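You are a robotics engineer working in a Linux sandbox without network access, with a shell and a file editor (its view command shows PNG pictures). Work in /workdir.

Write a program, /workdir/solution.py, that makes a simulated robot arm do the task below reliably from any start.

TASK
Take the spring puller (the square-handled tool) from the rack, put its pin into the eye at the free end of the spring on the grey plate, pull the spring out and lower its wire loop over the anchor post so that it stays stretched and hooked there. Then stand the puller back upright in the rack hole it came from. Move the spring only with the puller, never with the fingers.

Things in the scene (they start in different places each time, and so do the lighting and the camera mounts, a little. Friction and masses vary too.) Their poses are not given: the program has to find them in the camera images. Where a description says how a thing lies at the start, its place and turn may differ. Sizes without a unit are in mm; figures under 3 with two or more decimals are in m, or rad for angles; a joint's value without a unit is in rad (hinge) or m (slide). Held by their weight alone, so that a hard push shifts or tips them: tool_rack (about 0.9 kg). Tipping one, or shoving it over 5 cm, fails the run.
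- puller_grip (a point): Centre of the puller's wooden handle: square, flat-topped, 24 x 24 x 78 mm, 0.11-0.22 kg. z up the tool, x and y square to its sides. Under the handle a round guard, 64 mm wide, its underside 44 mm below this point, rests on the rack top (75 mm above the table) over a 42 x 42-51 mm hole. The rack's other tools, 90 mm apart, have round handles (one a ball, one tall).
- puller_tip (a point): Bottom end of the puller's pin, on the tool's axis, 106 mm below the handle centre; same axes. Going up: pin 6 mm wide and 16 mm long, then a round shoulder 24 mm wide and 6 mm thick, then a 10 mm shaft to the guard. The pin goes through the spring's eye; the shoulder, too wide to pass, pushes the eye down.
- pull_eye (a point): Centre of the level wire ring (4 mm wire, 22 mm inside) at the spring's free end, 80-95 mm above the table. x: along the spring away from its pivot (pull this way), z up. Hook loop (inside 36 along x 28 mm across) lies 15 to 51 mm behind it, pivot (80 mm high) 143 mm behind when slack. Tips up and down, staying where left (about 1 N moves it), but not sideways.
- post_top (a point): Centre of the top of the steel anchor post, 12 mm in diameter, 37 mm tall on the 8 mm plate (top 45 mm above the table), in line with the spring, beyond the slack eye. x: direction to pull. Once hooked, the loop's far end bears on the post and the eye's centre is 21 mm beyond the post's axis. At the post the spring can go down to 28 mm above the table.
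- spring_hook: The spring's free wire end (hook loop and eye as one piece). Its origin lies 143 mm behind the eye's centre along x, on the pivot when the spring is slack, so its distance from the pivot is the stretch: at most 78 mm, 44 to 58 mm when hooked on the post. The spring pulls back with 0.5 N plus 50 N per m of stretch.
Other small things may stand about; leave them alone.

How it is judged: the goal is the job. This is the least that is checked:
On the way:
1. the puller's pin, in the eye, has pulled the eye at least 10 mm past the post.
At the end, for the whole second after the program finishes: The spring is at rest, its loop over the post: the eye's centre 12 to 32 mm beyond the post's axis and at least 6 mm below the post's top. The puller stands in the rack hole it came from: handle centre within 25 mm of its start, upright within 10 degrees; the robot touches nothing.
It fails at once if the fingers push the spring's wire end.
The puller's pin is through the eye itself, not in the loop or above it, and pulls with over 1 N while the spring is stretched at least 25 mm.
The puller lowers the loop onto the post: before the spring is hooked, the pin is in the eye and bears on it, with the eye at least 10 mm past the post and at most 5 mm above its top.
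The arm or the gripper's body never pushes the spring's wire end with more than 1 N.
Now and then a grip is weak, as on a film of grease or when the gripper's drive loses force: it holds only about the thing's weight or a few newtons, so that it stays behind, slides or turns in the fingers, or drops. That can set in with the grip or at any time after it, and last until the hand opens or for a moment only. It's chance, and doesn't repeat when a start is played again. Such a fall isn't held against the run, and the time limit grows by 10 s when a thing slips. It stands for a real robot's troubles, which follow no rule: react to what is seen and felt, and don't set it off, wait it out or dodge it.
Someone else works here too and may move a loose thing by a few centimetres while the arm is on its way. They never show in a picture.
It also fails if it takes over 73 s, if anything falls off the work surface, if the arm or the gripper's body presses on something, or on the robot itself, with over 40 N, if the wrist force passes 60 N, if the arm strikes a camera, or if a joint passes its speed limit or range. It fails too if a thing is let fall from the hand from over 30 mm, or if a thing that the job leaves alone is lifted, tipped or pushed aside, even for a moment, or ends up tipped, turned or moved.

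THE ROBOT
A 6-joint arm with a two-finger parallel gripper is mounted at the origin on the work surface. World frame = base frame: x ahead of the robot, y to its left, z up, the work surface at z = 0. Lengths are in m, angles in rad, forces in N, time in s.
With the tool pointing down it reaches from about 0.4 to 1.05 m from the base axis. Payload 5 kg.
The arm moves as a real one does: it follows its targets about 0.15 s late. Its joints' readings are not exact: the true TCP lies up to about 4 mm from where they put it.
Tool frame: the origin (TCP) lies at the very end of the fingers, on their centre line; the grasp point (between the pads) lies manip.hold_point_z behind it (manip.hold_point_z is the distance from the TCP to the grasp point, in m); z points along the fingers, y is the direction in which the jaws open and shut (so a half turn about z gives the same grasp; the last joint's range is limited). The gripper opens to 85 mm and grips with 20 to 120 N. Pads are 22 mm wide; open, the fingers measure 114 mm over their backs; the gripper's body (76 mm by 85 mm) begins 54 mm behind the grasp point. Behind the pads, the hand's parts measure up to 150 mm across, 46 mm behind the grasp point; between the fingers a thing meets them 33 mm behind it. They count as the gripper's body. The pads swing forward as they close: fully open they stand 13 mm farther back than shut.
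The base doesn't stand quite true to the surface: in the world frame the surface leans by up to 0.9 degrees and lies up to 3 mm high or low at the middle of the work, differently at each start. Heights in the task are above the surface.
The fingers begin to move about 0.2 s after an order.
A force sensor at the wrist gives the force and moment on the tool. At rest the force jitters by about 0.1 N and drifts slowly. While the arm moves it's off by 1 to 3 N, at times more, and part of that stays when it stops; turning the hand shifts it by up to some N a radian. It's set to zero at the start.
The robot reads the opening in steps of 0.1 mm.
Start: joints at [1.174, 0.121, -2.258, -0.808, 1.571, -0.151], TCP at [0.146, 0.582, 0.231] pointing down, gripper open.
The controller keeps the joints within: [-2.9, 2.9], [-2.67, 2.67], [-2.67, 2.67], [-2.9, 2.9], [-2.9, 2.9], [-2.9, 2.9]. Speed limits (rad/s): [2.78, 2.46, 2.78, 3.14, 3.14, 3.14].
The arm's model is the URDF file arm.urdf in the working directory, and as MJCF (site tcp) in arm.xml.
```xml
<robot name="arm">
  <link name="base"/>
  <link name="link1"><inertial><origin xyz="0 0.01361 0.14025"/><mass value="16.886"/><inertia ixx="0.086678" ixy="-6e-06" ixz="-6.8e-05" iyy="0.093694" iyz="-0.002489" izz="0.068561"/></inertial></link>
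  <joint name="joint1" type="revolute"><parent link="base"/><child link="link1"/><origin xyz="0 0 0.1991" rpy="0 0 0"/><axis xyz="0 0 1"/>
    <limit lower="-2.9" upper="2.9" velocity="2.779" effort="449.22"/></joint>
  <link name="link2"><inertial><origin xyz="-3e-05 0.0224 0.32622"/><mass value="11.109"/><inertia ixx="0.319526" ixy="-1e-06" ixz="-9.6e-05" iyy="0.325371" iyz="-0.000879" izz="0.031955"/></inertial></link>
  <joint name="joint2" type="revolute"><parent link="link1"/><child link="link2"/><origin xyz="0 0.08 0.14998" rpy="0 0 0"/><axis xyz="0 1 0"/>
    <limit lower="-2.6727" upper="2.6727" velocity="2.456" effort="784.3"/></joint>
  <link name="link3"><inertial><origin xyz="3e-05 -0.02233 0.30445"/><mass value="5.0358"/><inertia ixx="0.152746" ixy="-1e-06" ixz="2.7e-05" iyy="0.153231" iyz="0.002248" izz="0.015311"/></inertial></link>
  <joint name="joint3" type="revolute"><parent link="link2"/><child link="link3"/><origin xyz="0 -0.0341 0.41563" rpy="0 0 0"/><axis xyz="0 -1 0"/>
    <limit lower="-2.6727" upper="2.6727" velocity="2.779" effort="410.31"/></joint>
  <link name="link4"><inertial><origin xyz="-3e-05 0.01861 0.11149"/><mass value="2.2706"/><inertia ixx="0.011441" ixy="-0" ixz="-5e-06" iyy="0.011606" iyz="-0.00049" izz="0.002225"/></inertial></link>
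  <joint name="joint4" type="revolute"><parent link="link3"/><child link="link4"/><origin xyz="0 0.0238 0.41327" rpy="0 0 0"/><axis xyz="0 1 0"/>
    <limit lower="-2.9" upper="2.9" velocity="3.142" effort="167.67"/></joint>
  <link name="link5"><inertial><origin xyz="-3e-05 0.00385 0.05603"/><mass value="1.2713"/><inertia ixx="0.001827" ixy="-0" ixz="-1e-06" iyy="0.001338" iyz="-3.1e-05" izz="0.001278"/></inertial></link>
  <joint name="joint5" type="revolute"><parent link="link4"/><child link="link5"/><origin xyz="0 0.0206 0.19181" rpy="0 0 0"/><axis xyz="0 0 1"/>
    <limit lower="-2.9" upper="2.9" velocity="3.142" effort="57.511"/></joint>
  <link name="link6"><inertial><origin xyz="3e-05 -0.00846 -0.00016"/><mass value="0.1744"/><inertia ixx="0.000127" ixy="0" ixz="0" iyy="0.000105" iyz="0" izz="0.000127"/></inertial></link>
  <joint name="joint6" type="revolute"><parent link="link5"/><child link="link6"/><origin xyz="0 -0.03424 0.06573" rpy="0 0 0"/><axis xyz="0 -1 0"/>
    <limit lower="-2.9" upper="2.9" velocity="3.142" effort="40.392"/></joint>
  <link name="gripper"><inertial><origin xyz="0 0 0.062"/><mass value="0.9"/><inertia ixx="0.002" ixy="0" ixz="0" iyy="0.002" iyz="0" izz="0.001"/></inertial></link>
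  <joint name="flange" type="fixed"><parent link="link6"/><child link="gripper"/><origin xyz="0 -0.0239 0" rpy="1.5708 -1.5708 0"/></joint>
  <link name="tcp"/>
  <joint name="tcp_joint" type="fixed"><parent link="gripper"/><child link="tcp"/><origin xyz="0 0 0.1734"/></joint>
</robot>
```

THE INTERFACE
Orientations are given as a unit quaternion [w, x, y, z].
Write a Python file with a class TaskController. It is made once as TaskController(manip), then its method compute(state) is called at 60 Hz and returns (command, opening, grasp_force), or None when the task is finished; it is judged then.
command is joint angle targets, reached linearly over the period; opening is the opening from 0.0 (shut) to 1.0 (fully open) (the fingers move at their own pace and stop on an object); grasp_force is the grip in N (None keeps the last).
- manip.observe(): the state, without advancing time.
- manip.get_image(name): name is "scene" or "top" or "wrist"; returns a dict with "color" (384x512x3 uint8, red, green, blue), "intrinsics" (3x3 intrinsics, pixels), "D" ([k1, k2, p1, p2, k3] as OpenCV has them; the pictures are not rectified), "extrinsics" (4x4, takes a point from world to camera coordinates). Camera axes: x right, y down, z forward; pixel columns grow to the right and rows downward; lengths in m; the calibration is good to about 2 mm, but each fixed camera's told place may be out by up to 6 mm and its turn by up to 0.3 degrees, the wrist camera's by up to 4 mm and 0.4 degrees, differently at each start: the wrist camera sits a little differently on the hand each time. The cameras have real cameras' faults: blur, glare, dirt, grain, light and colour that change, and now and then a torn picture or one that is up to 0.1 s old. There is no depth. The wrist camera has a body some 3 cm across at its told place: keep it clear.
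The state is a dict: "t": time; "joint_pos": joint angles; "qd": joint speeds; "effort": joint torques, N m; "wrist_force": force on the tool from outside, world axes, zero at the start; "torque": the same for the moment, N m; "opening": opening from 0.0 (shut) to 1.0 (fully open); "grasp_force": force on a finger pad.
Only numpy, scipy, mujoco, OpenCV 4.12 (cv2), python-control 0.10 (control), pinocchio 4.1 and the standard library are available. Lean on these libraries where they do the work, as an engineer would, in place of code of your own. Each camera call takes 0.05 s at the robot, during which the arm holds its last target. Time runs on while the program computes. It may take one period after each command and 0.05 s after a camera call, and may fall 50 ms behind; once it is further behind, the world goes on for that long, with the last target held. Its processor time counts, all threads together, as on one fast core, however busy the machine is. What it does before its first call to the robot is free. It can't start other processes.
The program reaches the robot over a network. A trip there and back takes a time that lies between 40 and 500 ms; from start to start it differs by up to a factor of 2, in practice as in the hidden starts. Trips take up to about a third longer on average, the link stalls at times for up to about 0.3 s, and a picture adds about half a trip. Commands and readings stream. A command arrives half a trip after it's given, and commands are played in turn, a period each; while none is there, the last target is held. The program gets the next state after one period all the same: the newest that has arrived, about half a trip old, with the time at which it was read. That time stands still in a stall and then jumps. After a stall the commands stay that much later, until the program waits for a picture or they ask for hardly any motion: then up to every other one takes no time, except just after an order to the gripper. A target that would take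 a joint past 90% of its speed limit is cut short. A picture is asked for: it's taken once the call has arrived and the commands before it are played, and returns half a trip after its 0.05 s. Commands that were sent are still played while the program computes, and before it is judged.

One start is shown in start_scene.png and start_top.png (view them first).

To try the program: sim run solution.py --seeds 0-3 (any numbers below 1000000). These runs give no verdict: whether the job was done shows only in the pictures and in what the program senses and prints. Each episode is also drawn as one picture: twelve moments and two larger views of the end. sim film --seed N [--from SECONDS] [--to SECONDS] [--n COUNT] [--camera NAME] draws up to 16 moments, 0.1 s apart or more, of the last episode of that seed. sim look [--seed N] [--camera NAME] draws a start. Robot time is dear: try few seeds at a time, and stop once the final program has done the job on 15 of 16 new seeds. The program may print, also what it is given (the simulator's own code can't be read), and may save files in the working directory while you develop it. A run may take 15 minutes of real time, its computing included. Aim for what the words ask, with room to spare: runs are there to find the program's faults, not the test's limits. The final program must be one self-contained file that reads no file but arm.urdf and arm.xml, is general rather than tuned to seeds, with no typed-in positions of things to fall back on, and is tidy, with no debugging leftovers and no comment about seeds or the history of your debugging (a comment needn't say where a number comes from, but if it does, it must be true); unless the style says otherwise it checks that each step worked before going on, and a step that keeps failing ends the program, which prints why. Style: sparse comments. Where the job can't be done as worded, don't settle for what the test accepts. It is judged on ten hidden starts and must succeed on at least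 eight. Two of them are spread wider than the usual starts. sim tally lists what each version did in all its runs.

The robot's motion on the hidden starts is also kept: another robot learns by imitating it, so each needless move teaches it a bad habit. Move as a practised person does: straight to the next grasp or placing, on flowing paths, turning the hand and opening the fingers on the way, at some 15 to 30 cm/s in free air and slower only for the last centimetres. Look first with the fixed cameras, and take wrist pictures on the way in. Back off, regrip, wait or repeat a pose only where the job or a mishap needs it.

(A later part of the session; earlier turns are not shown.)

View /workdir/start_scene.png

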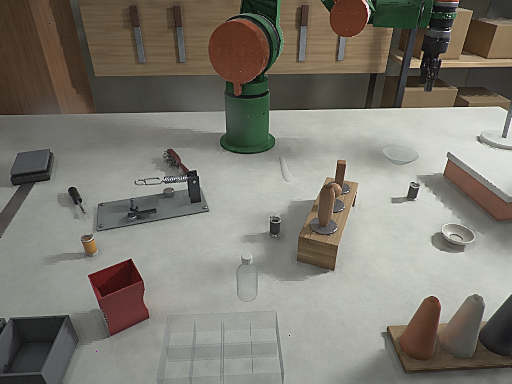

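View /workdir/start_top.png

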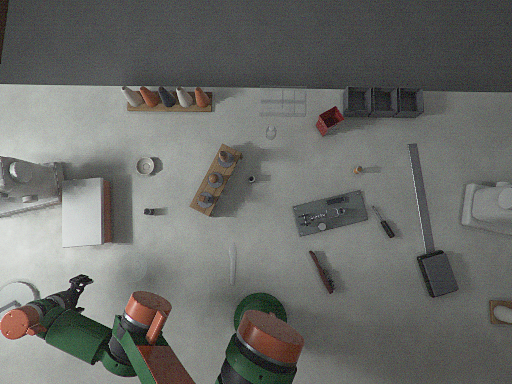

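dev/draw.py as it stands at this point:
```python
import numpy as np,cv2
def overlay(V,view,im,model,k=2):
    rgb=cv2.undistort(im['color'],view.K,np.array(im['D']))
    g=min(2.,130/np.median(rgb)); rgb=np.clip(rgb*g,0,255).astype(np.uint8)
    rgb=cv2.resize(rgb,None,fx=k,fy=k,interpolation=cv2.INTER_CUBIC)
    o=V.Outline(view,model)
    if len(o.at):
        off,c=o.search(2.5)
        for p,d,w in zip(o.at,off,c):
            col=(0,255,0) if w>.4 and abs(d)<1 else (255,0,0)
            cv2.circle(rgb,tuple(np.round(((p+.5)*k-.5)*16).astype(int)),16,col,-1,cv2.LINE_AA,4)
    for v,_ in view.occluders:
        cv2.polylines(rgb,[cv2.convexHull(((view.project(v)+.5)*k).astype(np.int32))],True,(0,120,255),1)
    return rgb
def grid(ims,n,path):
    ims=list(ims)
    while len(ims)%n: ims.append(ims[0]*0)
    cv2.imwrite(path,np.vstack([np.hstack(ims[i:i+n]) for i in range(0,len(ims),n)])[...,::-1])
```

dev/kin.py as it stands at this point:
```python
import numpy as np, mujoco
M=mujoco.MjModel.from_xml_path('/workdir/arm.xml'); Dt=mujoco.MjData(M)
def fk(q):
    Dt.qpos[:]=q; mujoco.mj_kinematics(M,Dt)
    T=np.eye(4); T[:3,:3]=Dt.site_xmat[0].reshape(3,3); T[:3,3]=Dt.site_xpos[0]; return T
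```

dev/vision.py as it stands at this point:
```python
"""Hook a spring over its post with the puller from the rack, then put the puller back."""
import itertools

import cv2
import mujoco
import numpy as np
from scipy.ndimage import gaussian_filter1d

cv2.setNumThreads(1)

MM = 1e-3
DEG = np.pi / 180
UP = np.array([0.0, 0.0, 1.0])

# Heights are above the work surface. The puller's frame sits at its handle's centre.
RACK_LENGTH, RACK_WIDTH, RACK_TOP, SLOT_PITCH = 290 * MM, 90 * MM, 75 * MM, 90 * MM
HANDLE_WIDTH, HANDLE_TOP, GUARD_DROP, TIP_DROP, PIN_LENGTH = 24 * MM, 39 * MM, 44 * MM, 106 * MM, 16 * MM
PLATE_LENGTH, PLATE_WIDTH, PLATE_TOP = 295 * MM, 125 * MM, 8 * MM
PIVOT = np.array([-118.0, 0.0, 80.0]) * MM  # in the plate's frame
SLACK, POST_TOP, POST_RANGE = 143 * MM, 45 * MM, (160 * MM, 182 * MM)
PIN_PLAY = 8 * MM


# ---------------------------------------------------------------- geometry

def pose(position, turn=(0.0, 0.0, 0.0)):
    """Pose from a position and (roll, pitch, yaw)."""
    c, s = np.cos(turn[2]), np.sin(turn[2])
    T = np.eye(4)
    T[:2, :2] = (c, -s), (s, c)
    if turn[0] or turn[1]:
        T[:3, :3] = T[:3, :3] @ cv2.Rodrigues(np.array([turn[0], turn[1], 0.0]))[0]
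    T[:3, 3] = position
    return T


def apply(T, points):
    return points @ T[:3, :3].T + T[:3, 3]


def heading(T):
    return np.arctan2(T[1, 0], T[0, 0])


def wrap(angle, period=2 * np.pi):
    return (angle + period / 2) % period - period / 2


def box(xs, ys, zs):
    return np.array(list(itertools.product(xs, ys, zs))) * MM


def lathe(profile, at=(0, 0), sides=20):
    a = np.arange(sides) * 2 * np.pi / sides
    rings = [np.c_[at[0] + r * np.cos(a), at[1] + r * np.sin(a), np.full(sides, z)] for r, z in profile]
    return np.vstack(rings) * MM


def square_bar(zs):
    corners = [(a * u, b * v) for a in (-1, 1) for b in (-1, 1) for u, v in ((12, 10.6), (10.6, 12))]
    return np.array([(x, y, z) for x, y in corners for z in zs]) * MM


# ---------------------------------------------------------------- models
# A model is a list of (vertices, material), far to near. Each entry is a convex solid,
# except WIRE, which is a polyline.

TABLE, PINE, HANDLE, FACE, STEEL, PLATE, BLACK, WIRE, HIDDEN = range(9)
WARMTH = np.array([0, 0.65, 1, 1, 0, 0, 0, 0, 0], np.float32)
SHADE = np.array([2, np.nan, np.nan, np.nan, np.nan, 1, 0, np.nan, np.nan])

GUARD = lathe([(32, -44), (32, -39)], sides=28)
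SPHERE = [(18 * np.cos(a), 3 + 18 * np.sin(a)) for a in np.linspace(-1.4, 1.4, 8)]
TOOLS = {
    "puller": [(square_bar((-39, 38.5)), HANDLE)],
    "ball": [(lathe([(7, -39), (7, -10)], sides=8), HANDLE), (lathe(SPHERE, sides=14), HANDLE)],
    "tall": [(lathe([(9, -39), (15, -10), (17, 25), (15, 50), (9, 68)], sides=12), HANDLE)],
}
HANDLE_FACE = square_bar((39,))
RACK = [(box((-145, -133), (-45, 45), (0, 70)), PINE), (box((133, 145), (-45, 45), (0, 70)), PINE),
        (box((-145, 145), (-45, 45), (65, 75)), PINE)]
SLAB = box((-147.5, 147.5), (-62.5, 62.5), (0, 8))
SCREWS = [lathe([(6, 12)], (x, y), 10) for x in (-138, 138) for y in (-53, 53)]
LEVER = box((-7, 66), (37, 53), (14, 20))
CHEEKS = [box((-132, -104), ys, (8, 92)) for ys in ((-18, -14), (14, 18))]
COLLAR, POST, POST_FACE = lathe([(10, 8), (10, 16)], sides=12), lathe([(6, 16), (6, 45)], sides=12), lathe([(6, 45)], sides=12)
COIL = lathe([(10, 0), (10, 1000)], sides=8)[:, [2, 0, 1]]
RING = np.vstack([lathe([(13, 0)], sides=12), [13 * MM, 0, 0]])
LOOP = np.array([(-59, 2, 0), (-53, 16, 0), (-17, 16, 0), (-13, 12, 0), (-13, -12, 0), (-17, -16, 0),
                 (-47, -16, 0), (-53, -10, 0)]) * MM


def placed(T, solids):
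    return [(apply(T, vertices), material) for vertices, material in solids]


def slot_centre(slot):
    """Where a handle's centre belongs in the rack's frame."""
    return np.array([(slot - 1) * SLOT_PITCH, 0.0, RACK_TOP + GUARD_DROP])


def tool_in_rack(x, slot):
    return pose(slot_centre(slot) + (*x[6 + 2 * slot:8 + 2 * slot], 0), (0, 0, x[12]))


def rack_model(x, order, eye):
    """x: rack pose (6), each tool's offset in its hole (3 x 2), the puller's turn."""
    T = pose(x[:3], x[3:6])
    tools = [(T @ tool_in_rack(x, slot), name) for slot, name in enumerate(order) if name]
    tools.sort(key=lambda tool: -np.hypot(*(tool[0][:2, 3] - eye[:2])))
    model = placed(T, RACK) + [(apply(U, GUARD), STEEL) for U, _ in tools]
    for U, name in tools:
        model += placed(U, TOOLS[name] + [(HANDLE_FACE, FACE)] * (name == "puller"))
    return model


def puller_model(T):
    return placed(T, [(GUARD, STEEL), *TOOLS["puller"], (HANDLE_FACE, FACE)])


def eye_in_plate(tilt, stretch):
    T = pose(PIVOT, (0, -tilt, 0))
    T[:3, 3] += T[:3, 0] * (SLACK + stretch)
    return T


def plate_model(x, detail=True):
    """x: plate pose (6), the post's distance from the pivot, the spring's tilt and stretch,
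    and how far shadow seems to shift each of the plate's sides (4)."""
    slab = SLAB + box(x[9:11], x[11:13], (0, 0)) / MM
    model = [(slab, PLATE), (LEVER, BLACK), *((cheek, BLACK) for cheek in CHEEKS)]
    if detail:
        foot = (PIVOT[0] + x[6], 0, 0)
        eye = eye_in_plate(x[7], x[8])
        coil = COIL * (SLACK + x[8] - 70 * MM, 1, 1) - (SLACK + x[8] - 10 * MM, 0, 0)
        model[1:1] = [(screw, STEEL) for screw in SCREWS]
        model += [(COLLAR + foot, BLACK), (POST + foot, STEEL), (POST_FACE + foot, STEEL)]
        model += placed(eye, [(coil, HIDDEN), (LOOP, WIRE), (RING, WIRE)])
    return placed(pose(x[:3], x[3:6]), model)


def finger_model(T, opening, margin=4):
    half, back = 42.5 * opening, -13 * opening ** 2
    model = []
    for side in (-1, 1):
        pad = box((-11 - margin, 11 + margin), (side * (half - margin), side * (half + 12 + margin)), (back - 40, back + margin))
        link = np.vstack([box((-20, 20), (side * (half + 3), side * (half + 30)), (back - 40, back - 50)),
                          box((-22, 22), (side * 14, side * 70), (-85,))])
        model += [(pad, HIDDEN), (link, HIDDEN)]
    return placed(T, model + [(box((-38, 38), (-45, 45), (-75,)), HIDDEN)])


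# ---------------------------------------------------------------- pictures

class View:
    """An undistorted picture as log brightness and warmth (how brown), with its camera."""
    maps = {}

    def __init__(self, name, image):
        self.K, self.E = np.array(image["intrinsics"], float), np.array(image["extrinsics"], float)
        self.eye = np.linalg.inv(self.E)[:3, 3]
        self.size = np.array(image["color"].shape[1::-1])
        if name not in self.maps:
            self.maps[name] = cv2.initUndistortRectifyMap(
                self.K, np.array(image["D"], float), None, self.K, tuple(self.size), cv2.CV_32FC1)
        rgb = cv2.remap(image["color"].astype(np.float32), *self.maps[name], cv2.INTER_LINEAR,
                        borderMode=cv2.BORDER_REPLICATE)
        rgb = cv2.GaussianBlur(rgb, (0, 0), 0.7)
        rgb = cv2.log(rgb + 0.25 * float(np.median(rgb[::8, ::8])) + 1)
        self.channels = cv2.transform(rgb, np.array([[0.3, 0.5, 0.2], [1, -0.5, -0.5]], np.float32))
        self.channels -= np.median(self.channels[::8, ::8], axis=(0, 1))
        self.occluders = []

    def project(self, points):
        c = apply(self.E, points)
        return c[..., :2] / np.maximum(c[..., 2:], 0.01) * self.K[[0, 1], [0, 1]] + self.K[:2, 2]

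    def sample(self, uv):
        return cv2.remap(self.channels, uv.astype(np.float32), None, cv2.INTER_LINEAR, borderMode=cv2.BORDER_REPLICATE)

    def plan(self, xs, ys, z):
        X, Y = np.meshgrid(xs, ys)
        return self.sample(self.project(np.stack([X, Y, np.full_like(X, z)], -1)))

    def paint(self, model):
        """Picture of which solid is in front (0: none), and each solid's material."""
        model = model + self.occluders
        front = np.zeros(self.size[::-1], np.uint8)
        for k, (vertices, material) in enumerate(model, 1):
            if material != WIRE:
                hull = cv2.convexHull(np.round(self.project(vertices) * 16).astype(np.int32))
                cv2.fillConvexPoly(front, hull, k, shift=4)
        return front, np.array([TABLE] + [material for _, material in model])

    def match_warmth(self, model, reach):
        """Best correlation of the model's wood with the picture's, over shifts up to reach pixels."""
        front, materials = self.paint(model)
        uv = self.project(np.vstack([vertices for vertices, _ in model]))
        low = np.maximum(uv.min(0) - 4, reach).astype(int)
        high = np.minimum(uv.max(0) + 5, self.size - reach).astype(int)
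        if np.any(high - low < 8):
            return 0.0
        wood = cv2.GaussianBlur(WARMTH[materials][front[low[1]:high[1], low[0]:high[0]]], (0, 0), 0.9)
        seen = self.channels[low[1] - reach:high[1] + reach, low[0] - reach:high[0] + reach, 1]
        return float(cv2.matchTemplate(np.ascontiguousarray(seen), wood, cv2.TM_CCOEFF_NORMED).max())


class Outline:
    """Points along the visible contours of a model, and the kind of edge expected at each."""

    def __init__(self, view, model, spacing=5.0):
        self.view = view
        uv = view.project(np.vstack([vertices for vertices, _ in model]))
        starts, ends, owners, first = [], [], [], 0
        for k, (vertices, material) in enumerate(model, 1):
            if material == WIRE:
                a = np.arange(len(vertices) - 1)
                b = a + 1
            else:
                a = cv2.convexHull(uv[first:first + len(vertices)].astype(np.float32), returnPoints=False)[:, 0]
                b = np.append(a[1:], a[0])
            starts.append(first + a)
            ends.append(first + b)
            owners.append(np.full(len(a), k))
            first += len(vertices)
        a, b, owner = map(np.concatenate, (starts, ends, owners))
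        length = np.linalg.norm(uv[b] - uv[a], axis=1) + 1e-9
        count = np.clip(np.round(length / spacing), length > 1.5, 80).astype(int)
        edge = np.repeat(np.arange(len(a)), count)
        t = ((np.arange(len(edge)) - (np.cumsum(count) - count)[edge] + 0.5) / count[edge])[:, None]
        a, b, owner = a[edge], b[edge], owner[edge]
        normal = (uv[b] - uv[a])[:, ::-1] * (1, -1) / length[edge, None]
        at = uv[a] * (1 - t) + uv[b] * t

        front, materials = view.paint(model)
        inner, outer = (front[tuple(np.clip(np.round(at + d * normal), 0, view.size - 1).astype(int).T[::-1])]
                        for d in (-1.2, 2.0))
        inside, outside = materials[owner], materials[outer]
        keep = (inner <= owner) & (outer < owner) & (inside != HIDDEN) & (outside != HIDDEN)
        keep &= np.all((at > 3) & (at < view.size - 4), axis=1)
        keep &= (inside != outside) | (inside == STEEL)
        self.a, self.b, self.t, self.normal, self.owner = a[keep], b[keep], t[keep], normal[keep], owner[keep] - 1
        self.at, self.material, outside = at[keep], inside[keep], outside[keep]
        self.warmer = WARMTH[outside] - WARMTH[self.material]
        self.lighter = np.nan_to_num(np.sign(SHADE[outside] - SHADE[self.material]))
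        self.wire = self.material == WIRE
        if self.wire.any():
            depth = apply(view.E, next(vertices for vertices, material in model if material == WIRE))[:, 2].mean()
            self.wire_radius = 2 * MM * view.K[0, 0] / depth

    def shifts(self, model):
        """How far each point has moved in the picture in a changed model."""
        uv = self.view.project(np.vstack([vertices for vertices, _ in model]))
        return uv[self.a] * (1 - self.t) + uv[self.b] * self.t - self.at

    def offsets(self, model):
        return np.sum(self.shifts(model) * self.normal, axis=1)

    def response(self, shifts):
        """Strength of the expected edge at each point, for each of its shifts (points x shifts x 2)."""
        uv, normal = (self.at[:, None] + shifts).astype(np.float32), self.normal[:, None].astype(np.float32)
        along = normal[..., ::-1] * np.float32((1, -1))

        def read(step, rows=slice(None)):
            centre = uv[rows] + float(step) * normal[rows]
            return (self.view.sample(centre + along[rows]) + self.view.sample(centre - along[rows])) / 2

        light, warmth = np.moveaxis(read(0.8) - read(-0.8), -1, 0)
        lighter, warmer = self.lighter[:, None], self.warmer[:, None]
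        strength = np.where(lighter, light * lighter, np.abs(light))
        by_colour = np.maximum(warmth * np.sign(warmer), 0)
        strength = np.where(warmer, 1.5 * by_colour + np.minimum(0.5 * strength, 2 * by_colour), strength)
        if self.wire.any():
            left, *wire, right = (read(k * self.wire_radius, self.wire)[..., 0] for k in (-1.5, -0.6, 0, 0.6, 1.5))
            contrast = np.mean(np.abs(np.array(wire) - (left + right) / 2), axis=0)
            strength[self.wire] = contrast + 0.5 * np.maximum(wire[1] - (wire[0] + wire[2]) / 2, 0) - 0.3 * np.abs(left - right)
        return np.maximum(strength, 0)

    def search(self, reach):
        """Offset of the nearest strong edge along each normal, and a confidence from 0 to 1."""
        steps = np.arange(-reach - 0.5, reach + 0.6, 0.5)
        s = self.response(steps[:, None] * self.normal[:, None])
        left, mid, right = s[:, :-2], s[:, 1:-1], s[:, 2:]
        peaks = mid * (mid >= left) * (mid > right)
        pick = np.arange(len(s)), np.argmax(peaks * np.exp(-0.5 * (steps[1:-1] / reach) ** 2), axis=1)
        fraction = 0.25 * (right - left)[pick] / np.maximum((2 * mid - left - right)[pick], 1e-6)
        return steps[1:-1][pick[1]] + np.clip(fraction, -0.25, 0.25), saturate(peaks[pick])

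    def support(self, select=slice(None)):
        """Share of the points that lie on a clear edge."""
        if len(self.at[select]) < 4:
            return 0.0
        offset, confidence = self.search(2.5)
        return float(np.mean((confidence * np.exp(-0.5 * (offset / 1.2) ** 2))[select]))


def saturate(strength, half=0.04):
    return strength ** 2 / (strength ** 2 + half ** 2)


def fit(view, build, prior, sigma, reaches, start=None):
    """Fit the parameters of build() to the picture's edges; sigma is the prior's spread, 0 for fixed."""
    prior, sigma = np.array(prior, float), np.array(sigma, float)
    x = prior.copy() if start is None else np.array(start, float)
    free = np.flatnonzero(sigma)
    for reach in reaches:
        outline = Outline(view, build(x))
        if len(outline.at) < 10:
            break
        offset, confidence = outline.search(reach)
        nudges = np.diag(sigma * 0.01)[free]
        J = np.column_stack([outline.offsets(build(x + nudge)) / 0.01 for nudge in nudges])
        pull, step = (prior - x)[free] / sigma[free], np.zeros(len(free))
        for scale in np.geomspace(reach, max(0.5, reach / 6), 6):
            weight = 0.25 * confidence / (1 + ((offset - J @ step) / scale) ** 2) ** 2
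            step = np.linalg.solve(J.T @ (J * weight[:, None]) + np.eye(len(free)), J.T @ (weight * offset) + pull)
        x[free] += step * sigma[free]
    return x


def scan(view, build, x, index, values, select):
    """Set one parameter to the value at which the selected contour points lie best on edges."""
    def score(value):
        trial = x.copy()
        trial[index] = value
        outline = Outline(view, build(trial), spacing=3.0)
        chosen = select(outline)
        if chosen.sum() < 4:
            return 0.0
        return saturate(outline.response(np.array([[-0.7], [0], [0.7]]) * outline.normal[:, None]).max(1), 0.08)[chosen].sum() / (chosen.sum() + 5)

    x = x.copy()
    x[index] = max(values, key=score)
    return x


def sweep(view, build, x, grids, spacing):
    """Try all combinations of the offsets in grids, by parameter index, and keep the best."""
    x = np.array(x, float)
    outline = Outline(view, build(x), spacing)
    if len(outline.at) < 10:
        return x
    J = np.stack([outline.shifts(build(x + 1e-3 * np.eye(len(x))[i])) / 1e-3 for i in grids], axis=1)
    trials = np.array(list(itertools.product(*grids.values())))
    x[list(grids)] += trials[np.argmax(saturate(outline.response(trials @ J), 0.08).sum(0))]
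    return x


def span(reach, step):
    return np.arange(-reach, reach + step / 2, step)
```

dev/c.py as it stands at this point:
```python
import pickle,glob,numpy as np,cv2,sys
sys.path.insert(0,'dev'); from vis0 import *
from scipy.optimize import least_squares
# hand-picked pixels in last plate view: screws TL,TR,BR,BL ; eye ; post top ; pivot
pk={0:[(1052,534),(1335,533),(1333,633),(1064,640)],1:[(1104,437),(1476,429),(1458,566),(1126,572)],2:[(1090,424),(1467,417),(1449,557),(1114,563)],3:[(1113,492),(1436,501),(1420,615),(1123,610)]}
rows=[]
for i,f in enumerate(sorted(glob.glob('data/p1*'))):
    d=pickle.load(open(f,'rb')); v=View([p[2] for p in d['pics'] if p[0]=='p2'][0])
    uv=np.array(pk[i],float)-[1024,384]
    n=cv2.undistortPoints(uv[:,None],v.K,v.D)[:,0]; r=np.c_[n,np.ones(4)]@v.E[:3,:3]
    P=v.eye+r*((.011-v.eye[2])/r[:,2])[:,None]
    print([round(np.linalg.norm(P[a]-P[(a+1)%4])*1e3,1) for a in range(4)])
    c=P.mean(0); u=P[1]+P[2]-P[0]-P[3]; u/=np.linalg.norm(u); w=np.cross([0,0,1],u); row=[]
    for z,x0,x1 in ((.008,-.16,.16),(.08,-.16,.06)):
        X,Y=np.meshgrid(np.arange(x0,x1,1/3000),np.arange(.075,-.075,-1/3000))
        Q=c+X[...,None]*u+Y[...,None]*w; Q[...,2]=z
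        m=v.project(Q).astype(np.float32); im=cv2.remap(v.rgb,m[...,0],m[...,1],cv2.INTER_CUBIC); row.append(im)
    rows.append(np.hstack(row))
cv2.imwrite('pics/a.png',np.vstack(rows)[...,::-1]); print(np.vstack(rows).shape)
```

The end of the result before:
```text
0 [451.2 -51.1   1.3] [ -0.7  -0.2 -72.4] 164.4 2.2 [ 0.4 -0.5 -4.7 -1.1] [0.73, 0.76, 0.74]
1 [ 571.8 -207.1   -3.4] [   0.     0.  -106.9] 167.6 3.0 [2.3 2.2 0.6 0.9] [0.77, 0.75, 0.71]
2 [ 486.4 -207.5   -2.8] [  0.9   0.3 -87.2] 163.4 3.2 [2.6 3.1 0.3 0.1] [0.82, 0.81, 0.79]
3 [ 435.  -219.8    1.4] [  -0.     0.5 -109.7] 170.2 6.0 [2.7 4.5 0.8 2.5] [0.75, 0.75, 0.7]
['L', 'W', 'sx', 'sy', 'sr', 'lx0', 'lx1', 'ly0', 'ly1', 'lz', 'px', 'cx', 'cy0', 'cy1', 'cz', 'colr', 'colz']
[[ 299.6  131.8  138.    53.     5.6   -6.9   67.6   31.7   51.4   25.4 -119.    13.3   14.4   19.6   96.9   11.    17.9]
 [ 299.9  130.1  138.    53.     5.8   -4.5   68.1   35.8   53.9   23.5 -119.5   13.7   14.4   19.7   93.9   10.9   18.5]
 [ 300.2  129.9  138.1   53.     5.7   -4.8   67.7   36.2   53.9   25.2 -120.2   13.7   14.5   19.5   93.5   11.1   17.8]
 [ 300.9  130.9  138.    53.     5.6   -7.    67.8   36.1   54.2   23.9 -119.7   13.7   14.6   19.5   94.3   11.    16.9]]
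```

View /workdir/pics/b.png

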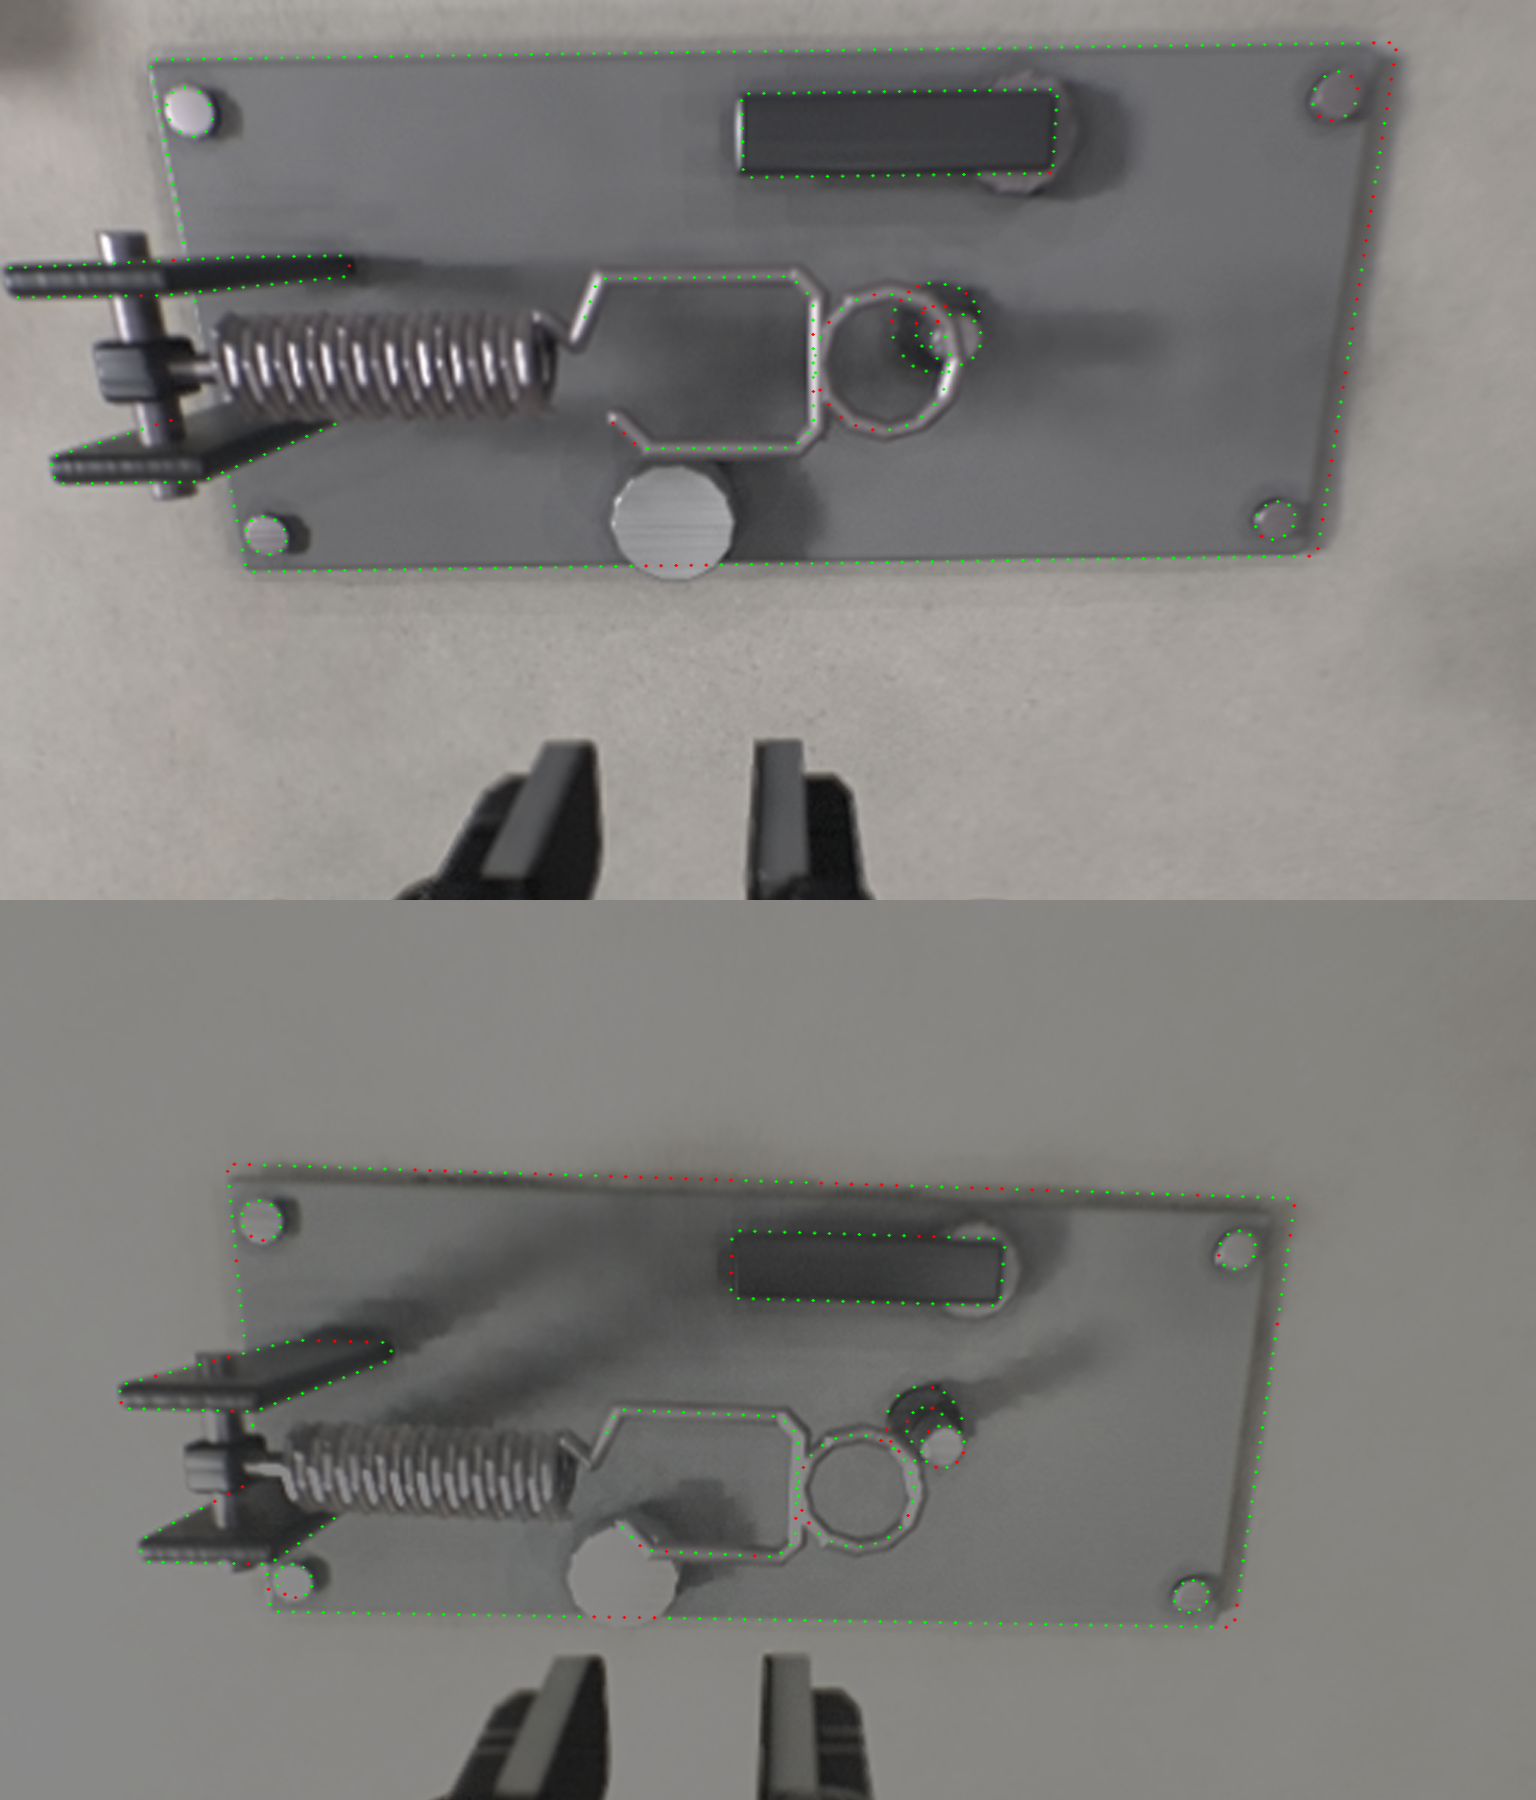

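```bash
cd /workdir; python - <<'E'
s=open('dev/vision.py').read()
s=s.replace("295 * MM, 125 * MM","300 * MM, 130 * MM").replace("[-118.0, 0.0","[-120.0, 0.0").replace("(160 * MM, 182 * MM)","(157 * MM, 181 * MM)")
s=s.replace("box((-147.5, 147.5), (-62.5, 62.5), (0, 8))","box((-150, 150), (-65, 65), (0, 8))").replace("lathe([(6, 12)], (x, y), 10)","lathe([(5.7, 12)], (x, y), 10)")
s=s.replace("box((-7, 66), (37, 53), (14, 20))","box((-5, 68), (36, 54), (19, 24))")
s=s.replace("box((-132, -104), ys, (8, 92)) for ys in ((-18, -14), (14, 18))","box((-133.7, -106.3), ys, (8, 94)) for ys in ((-19.5, -14.5), (14.5, 19.5))")
s=s.replace("COLLAR, POST, POST_FACE = lathe([(10, 8), (10, 16)], sides=12), lathe([(6, 16), (6, 45)], sides=12), lathe([(6, 45)], sides=12)",
"POST = [(lathe([(11, 8), (11, 18)], sides=12), BLACK), (lathe([(6, 18), (6, 45)], sides=12), STEEL),\n        (lathe([(6, 45)], sides=12), STEEL)]")
s=s.replace("model += [(COLLAR + foot, BLACK), (POST + foot, STEEL), (POST_FACE + foot, STEEL)]","model += [(vertices + foot, material) for vertices, material in POST]")
s=s.replace("(SLACK + x[8] - 70 * MM, 1, 1)","(SLACK + x[8] - 72 * MM, 1, 1)")
s+='''

# ---------------------------------------------------------------- finding things

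CELL = 7 * MM
SEARCH_X, SEARCH_Y = np.arange(0.05, 1.15, CELL), np.arange(-0.8, 0.8, CELL)
ORDERS = list(itertools.permutations(TOOLS))
LEAN = 0.6 * DEG


def plan_templates(length, width, discs):
    """Plan views of a rectangle with round gaps in a plain border, for each heading."""
    X, Y = np.meshgrid(span(0.182, CELL), span(0.182, CELL))
    templates = {}
    for yaw in np.arange(0, 180, 6) * DEG:
        x, y = X * np.cos(yaw) + Y * np.sin(yaw), Y * np.cos(yaw) - X * np.sin(yaw)
        depth = np.minimum(length / 2 - np.abs(x), width / 2 - np.abs(y))
        inside = depth > 0
        for centre in discs:
            inside &= np.hypot(x - centre, y) > 30 * MM
        rim, border = inside & (depth < 25 * MM), (depth <= 0) & (depth > -18 * MM)
        templates[yaw] = (rim / rim.sum() - border / border.sum()).astype(np.float32)
    return templates


RACK_PLANS = plan_templates(RACK_LENGTH, RACK_WIDTH, (-SLOT_PITCH, 0, SLOT_PITCH))
PLATE_PLANS = plan_templates(PLATE_LENGTH, PLATE_WIDTH, ())


def candidates(plan, templates, count):
    """The best few (x, y, heading) within the arm's reach."""
    scores = np.array([cv2.filter2D(plan, -1, template) for template in templates.values()])
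    X, Y = np.meshgrid(SEARCH_X, SEARCH_Y)
    best = scores.max(0) * (np.abs(np.hypot(X, Y) - 0.66) < 0.32)
    for _ in range(count):
        cell = np.unravel_index(best.argmax(), best.shape)
        yield X[cell], Y[cell], list(templates)[scores[:, cell[0], cell[1]].argmax()]
        best[np.hypot(X - X[cell], Y - Y[cell]) < 0.1] = 0


def rack_sigma(place, height=0.0, tools=0.0):
    lean = LEAN * (height > 0)
    return [place, place, height, lean, lean, 5 * DEG] + [tools] * 6 + [15 * DEG * (tools > 0)]


def align_rack(view, x, reach, step, turn):
    def build(x):
        return rack_model(x, ("ball",) * 3, view.eye)[:6]

    x = sweep(view, build, x, {0: span(reach, step), 1: span(reach, step), 5: span(turn, 3 * DEG)}, 12 * MM / step * 2)
    return fit(view, build, x, rack_sigma(0.01), (3, 2))


def survey_rack(top, scene):
    """The rack's parameters and a score for each order of its tools, or None."""
    def likeness(x):
        return sum(view.match_warmth(rack_model(x, ORDERS[0], view.eye), 7) for view in (top, scene))

    plan = np.clip(top.plan(SEARCH_X, SEARCH_Y, RACK_TOP)[..., 1], -0.05, 0.2)
    guesses = [np.r_[x, y, 0, 0, 0, np.arctan2(y, x) + wrap(yaw - np.arctan2(y, x), np.pi), np.zeros(7)]
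               for x, y, yaw in candidates(plan, RACK_PLANS, 4)]
    rack = align_rack(top, max(guesses, key=likeness), 16 * MM, 4 * MM, 6 * DEG)
    if likeness(rack) < 1.2:
        return None
    scores = np.zeros(len(ORDERS))
    for view, x in ((top, rack), (scene, align_rack(scene, rack, 18 * MM, 3 * MM, 0))):
        scores += [view.match_warmth(rack_model(x, order, view.eye), 1) for order in ORDERS]
    return rack, scores


def plate_sigma(place, height=0.0):
    lean = LEAN * (height > 0)
    return np.array([place, place, height, lean, lean, 3 * DEG, 0, 0, 0] + [2 * MM * (height > 0)] * 4)


def bare_plate(x):
    return plate_model(x, detail=False)


def survey_plate(top, scene):
    """The plate's parameters, or None."""
    def align(view, x):
        grids = {0: span(16 * MM, 4 * MM), 1: span(16 * MM, 4 * MM), 5: span(3 * DEG, 3 * DEG)}
        x = fit(view, bare_plate, sweep(view, bare_plate, x, grids, 6), plate_sigma(0.01), (2.5,))
        return Outline(view, bare_plate(x), 3).support(), x

    def both_views(guess):
        seen, x = align(top, guess)
        return (seen + align(scene, x)[0]) / 2, x

    plan = -np.clip(top.plan(SEARCH_X, SEARCH_Y, PLATE_TOP)[..., 0], -0.6, 1.0)
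    guesses = [np.r_[x, y, 0, 0, 0, yaw, np.mean(POST_RANGE), 3 * DEG, np.zeros(5)]
               for x, y, yaw in candidates(plan, PLATE_PLANS, 5)]
    guesses.sort(key=lambda guess: -align(top, guess)[0])
    flip = np.pi * np.eye(13)[5]
    score, plate = max((both_views(guess - k * flip) for guess in guesses[:2] for k in (0, 1)), key=lambda r: r[0])
    return plate if score > 0.4 else None


def locate_rack(view, rack, scores):
    """Refine the rack and its tools in a wrist picture: parameters, order and how well they fit."""
    rack = align_rack(view, rack, 48 * MM, 4 * MM, 12 * DEG)
    scores = scores + [2 * view.match_warmth(rack_model(rack, order, view.eye), 3) for order in ORDERS]
    order = ORDERS[np.argmax(scores)]

    def build(x):
        return rack_model(x, order, view.eye)

    def on_puller(outline):
        face = [material for _, material in build(rack)].index(FACE)
        return (outline.owner == face) | (outline.owner == face - 1)

    prior = np.r_[rack[:2], 0, 0, 0, rack[5], np.zeros(7)]
    sigma = np.array(rack_sigma(0.01, 5 * MM, 3 * MM))
    rack = fit(view, build, prior, sigma * (np.arange(13) < 12), (6, 4, 3), rack)
    rack = scan(view, build, rack, 12, span(42 * DEG, 6 * DEG), on_puller)
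    prior[12] = rack[12]
    rack = fit(view, build, prior, sigma, (3, 2), rack)
    outline = Outline(view, build(rack), 3)
    return rack, order, outline.support(), outline.support(on_puller(outline))


def locate_plate(view, plate):
    """Refine the plate, post and slack spring in a wrist picture: parameters and how well the wire fits."""
    def on_post(outline):
        return (outline.owner >= 8) & (outline.owner < 8 + len(POST))

    prior = np.r_[plate[:2], 0, 0, 0, plate[5:8], np.zeros(5)]
    grids = {0: span(21 * MM, 3 * MM), 1: span(21 * MM, 3 * MM), 5: span(3 * DEG, 1.5 * DEG)}
    x = fit(view, bare_plate, prior, plate_sigma(0.02, 5 * MM), (5, 3), sweep(view, bare_plate, prior, grids, 10))
    x[9:] = 0
    grids = {0: span(6 * MM, MM), 1: span(6 * MM, MM), 2: span(6 * MM, 3 * MM)}
    x = sweep(view, lambda x: plate_model(x)[1:8], x, grids, 5)
    x = scan(view, plate_model, x, 7, np.arange(-24, 9, 1.2) * DEG, lambda outline: outline.wire)
    x = scan(view, plate_model, x, 6, np.arange(*POST_RANGE, 2 * MM), on_post)
    sigma = plate_sigma(0.02, 5 * MM)
    prior[6:8], sigma[6:8] = x[6:8], (2 * MM, 2 * DEG)
    x = fit(view, plate_model, prior, sigma, (3, 2.5, 2), x)
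    outline = Outline(view, plate_model(x), 3)
    return x, min(outline.support(), outline.support(outline.wire))
'''
open('dev/vision.py','w').write(s)
E
cat > dev/g.py <<'E'
import pickle,glob,numpy as np,cv2,sys,time
sys.path.insert(0,'dev'); import vision as V; from vision import *; from draw import *; from kin import fk
np.set_printoptions(precision=2,suppress=True,linewidth=220)
out=[];o2=[]
for i,f in enumerate(sorted(glob.glob('data/p1*'))):
    d=pickle.load(open(f,'rb')); P={(p[0],p[1]):p for p in d['pics']}
    t=time.time(); top,sc=View('top',P['start','top'][2]),View('scene',P['start','scene'][2])
    r,s=survey_rack(top,sc); t1=time.time(); p=survey_plate(top,sc); t2=time.time()
    print(i,r[:2]*1e3,r[5]/DEG,s-s.max(),s.max(),ORDERS[s.argmax()],p[:2]*1e3,p[5]/DEG,t1-t,t2-t1)
    for tag in ('r0','r1','r2'):
        _,_,im,q=P[tag,'wrist']; t=time.time(); v=View('wrist',im); v.occluders=finger_model(fk(q),1)
        x,order,a,b=locate_rack(v,r+np.r_[.02,-.03,0,0,0,.1,np.zeros(7)],s*0); print('  ',x[:3]*1e3,x[3:6]/DEG,x[6:12]*1e3,round(x[12]/DEG,1),order,np.array([a,b,time.time()-t]))
        if tag=='r2': out.append(overlay(V,v,im,rack_model(x,order,v.eye),3)[:,500:950])
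    for tag in ('p0','p1','p2'):
        _,_,im,q=P[tag,'wrist']; t=time.time(); v=View('wrist',im)
        x,a=locate_plate(v,p);  print('  ',x[:3]*1e3,x[3:6]/DEG,np.array([x[6]*1e3,x[7]/DEG,a,time.time()-t]))
grid(out,4,'pics/a.png')
E
python dev/g.py
```

View /workdir/pics/a.png

```text
0 [408.12 324.49] 23.7226872286028 [-0.06 -0.12  0.   -0.05 -0.11 -0.1 ] 1.8451682925224304 ('ball', 'puller', 'tall') [446.92 -42.09] -71.95462723290699 0.15448307991027832 0.1324477195739746
   [411.81 315.44   0.78] [-0.01  0.11 22.64] [-1.81 -2.23 -1.24  0.9   0.57  2.52] -9.8 ('tall', 'ball', 'puller') [0.74 0.25 0.27]
   [411.51 315.38  -0.47] [-0.04 -0.02 22.66] [ 0.    0.   -1.85  0.87  0.5   2.35] -40.4 ('puller', 'tall', 'ball') [0.76 0.   0.16]
   [411.86 315.39   0.69] [ 0.03  0.09 22.64] [-2.07 -2.43 -1.53  0.99  0.69  2.46] -13.0 ('tall', 'puller', 'ball') [0.79 0.56 0.23]
   [449.39 -51.07   0.54] [ -0.17  -0.1  -73.11] [167.03  -4.71   0.56   0.12]
   [449.61 -51.24   0.74] [ -0.35  -0.05 -73.01] [166.85  -2.53   0.59   0.14]
   [449.07 -50.86   0.34] [ -0.08  -0.14 -73.26] [166.89  -1.94   0.56   0.13]
1 [518.05 303.02] -2.6380006693935196 [-0.13 -0.06 -0.13 -0.13  0.   -0.07] 1.8020197749137878 ('tall', 'puller', 'ball') [ 580.67 -203.3 ] -106.14482182601911 0.11487770080566406 0.10154247283935547
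   [510.95 297.54  -0.49] [ 0.19 -0.02 -2.97] [-0.97  2.59 -2.64 -0.97  1.9   1.59] -5.5 ('ball', 'puller', 'tall') [0.81 0.7  0.27]
   [510.52 297.89   0.14] [ 0.02 -0.08 -2.86] [ 0.    0.   -3.03 -0.12  1.76  1.51] -44.1 ('puller', 'tall', 'ball') [0.82 0.   0.15]
   [510.76 297.78  -0.3 ] [ 0.29  0.03 -2.93] [-1.24  2.69 -2.85 -0.69  2.    0.96] -6.5 ('ball', 'puller', 'tall') [0.77 0.68 0.2 ]
   [ 571.81 -207.37   -2.38] [   0.04    0.08 -106.87] [168.46   1.38   0.71   0.12]
   [ 571.6  -207.44   -3.37] [   0.09    0.14 -106.97] [168.39   2.15   0.75   0.12]
   [ 571.58 -207.39   -3.41] [   0.13    0.11 -106.97] [168.09   2.57   0.72   0.16]
2 [572.49 249.46] 26.633395607110547 [-0.11  0.   -0.09 -0.06 -0.05 -0.12] 1.813166081905365 ('puller', 'tall', 'ball') [ 486.47 -210.9 ] -86.84122776509726 0.11722850799560547 0.11136913299560547
   [572.98 251.32   0.25] [ 0.15 -0.15 25.79] [ 0.6  -0.75 -1.19 -2.04 -1.07 -0.66] -34.7 ('tall', 'puller', 'ball') [0.73 0.36 0.17]
   [573.11 251.51   1.53] [ 0.07 -0.16 25.81] [ 0.    0.   -3.09 -2.18 -1.21 -0.71] -39.6 ('puller', 'tall', 'ball') [0.79 0.   0.12]
   [572.25 250.7    0.75] [ 0.08 -0.02 25.84] [ 1.23 -0.75 -0.91 -2.31 -0.31 -0.81] -29.1 ('tall', 'puller', 'ball') [0.7  0.31 0.18]
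   [ 486.02 -207.43   -2.14] [  0.47   0.09 -87.15] [162.69   3.76   0.84   0.1 ]
   [ 486.16 -207.66   -2.65] [  0.5    0.15 -87.16] [162.92   4.33   0.77   0.11]
   [ 486.24 -207.82   -2.71] [  0.68   0.16 -87.19] [163.26   3.57   0.76   0.12]
3 [474.65 343.68] 2.2216225668627936 [-0.13  0.   -0.13 -0.09 -0.05 -0.14] 1.7119900584220886 ('puller', 'tall', 'ball') [ 439.7  -217.99] -110.4988502267678 0.10352396965026855 0.12184453010559082
   [469.12 337.79   4.65] [ 0.23 -0.11  1.92] [-2.59  2.21 -1.06 -2.33  0.69  1.05] -5.9 ('puller', 'ball', 'tall') [0.79 0.57 0.34]
   [468.24 337.27   4.18] [ 0.05 -0.13  2.02] [ 0.    0.   -1.75 -1.55  0.43  1.17] -43.5 ('puller', 'tall', 'ball') [0.78 0.   0.21]
   [469.55 337.86   4.32] [ 0.53 -0.21  1.92] [-0.09  1.87 -2.24 -2.21  0.53  0.74] -30.4 ('ball', 'puller', 'tall') [0.69 0.31 0.25]
   [ 434.88 -220.2     1.09] [  -0.1     0.13 -109.64] [169.3    7.53   0.68   0.1 ]
   [ 435.08 -220.07    1.22] [   0.09    0.4  -109.73] [170.7    6.06   0.67   0.11]
   [ 435.02 -220.14    0.93] [   0.1     0.35 -109.64] [170.47   6.19   0.63   0.13]
```

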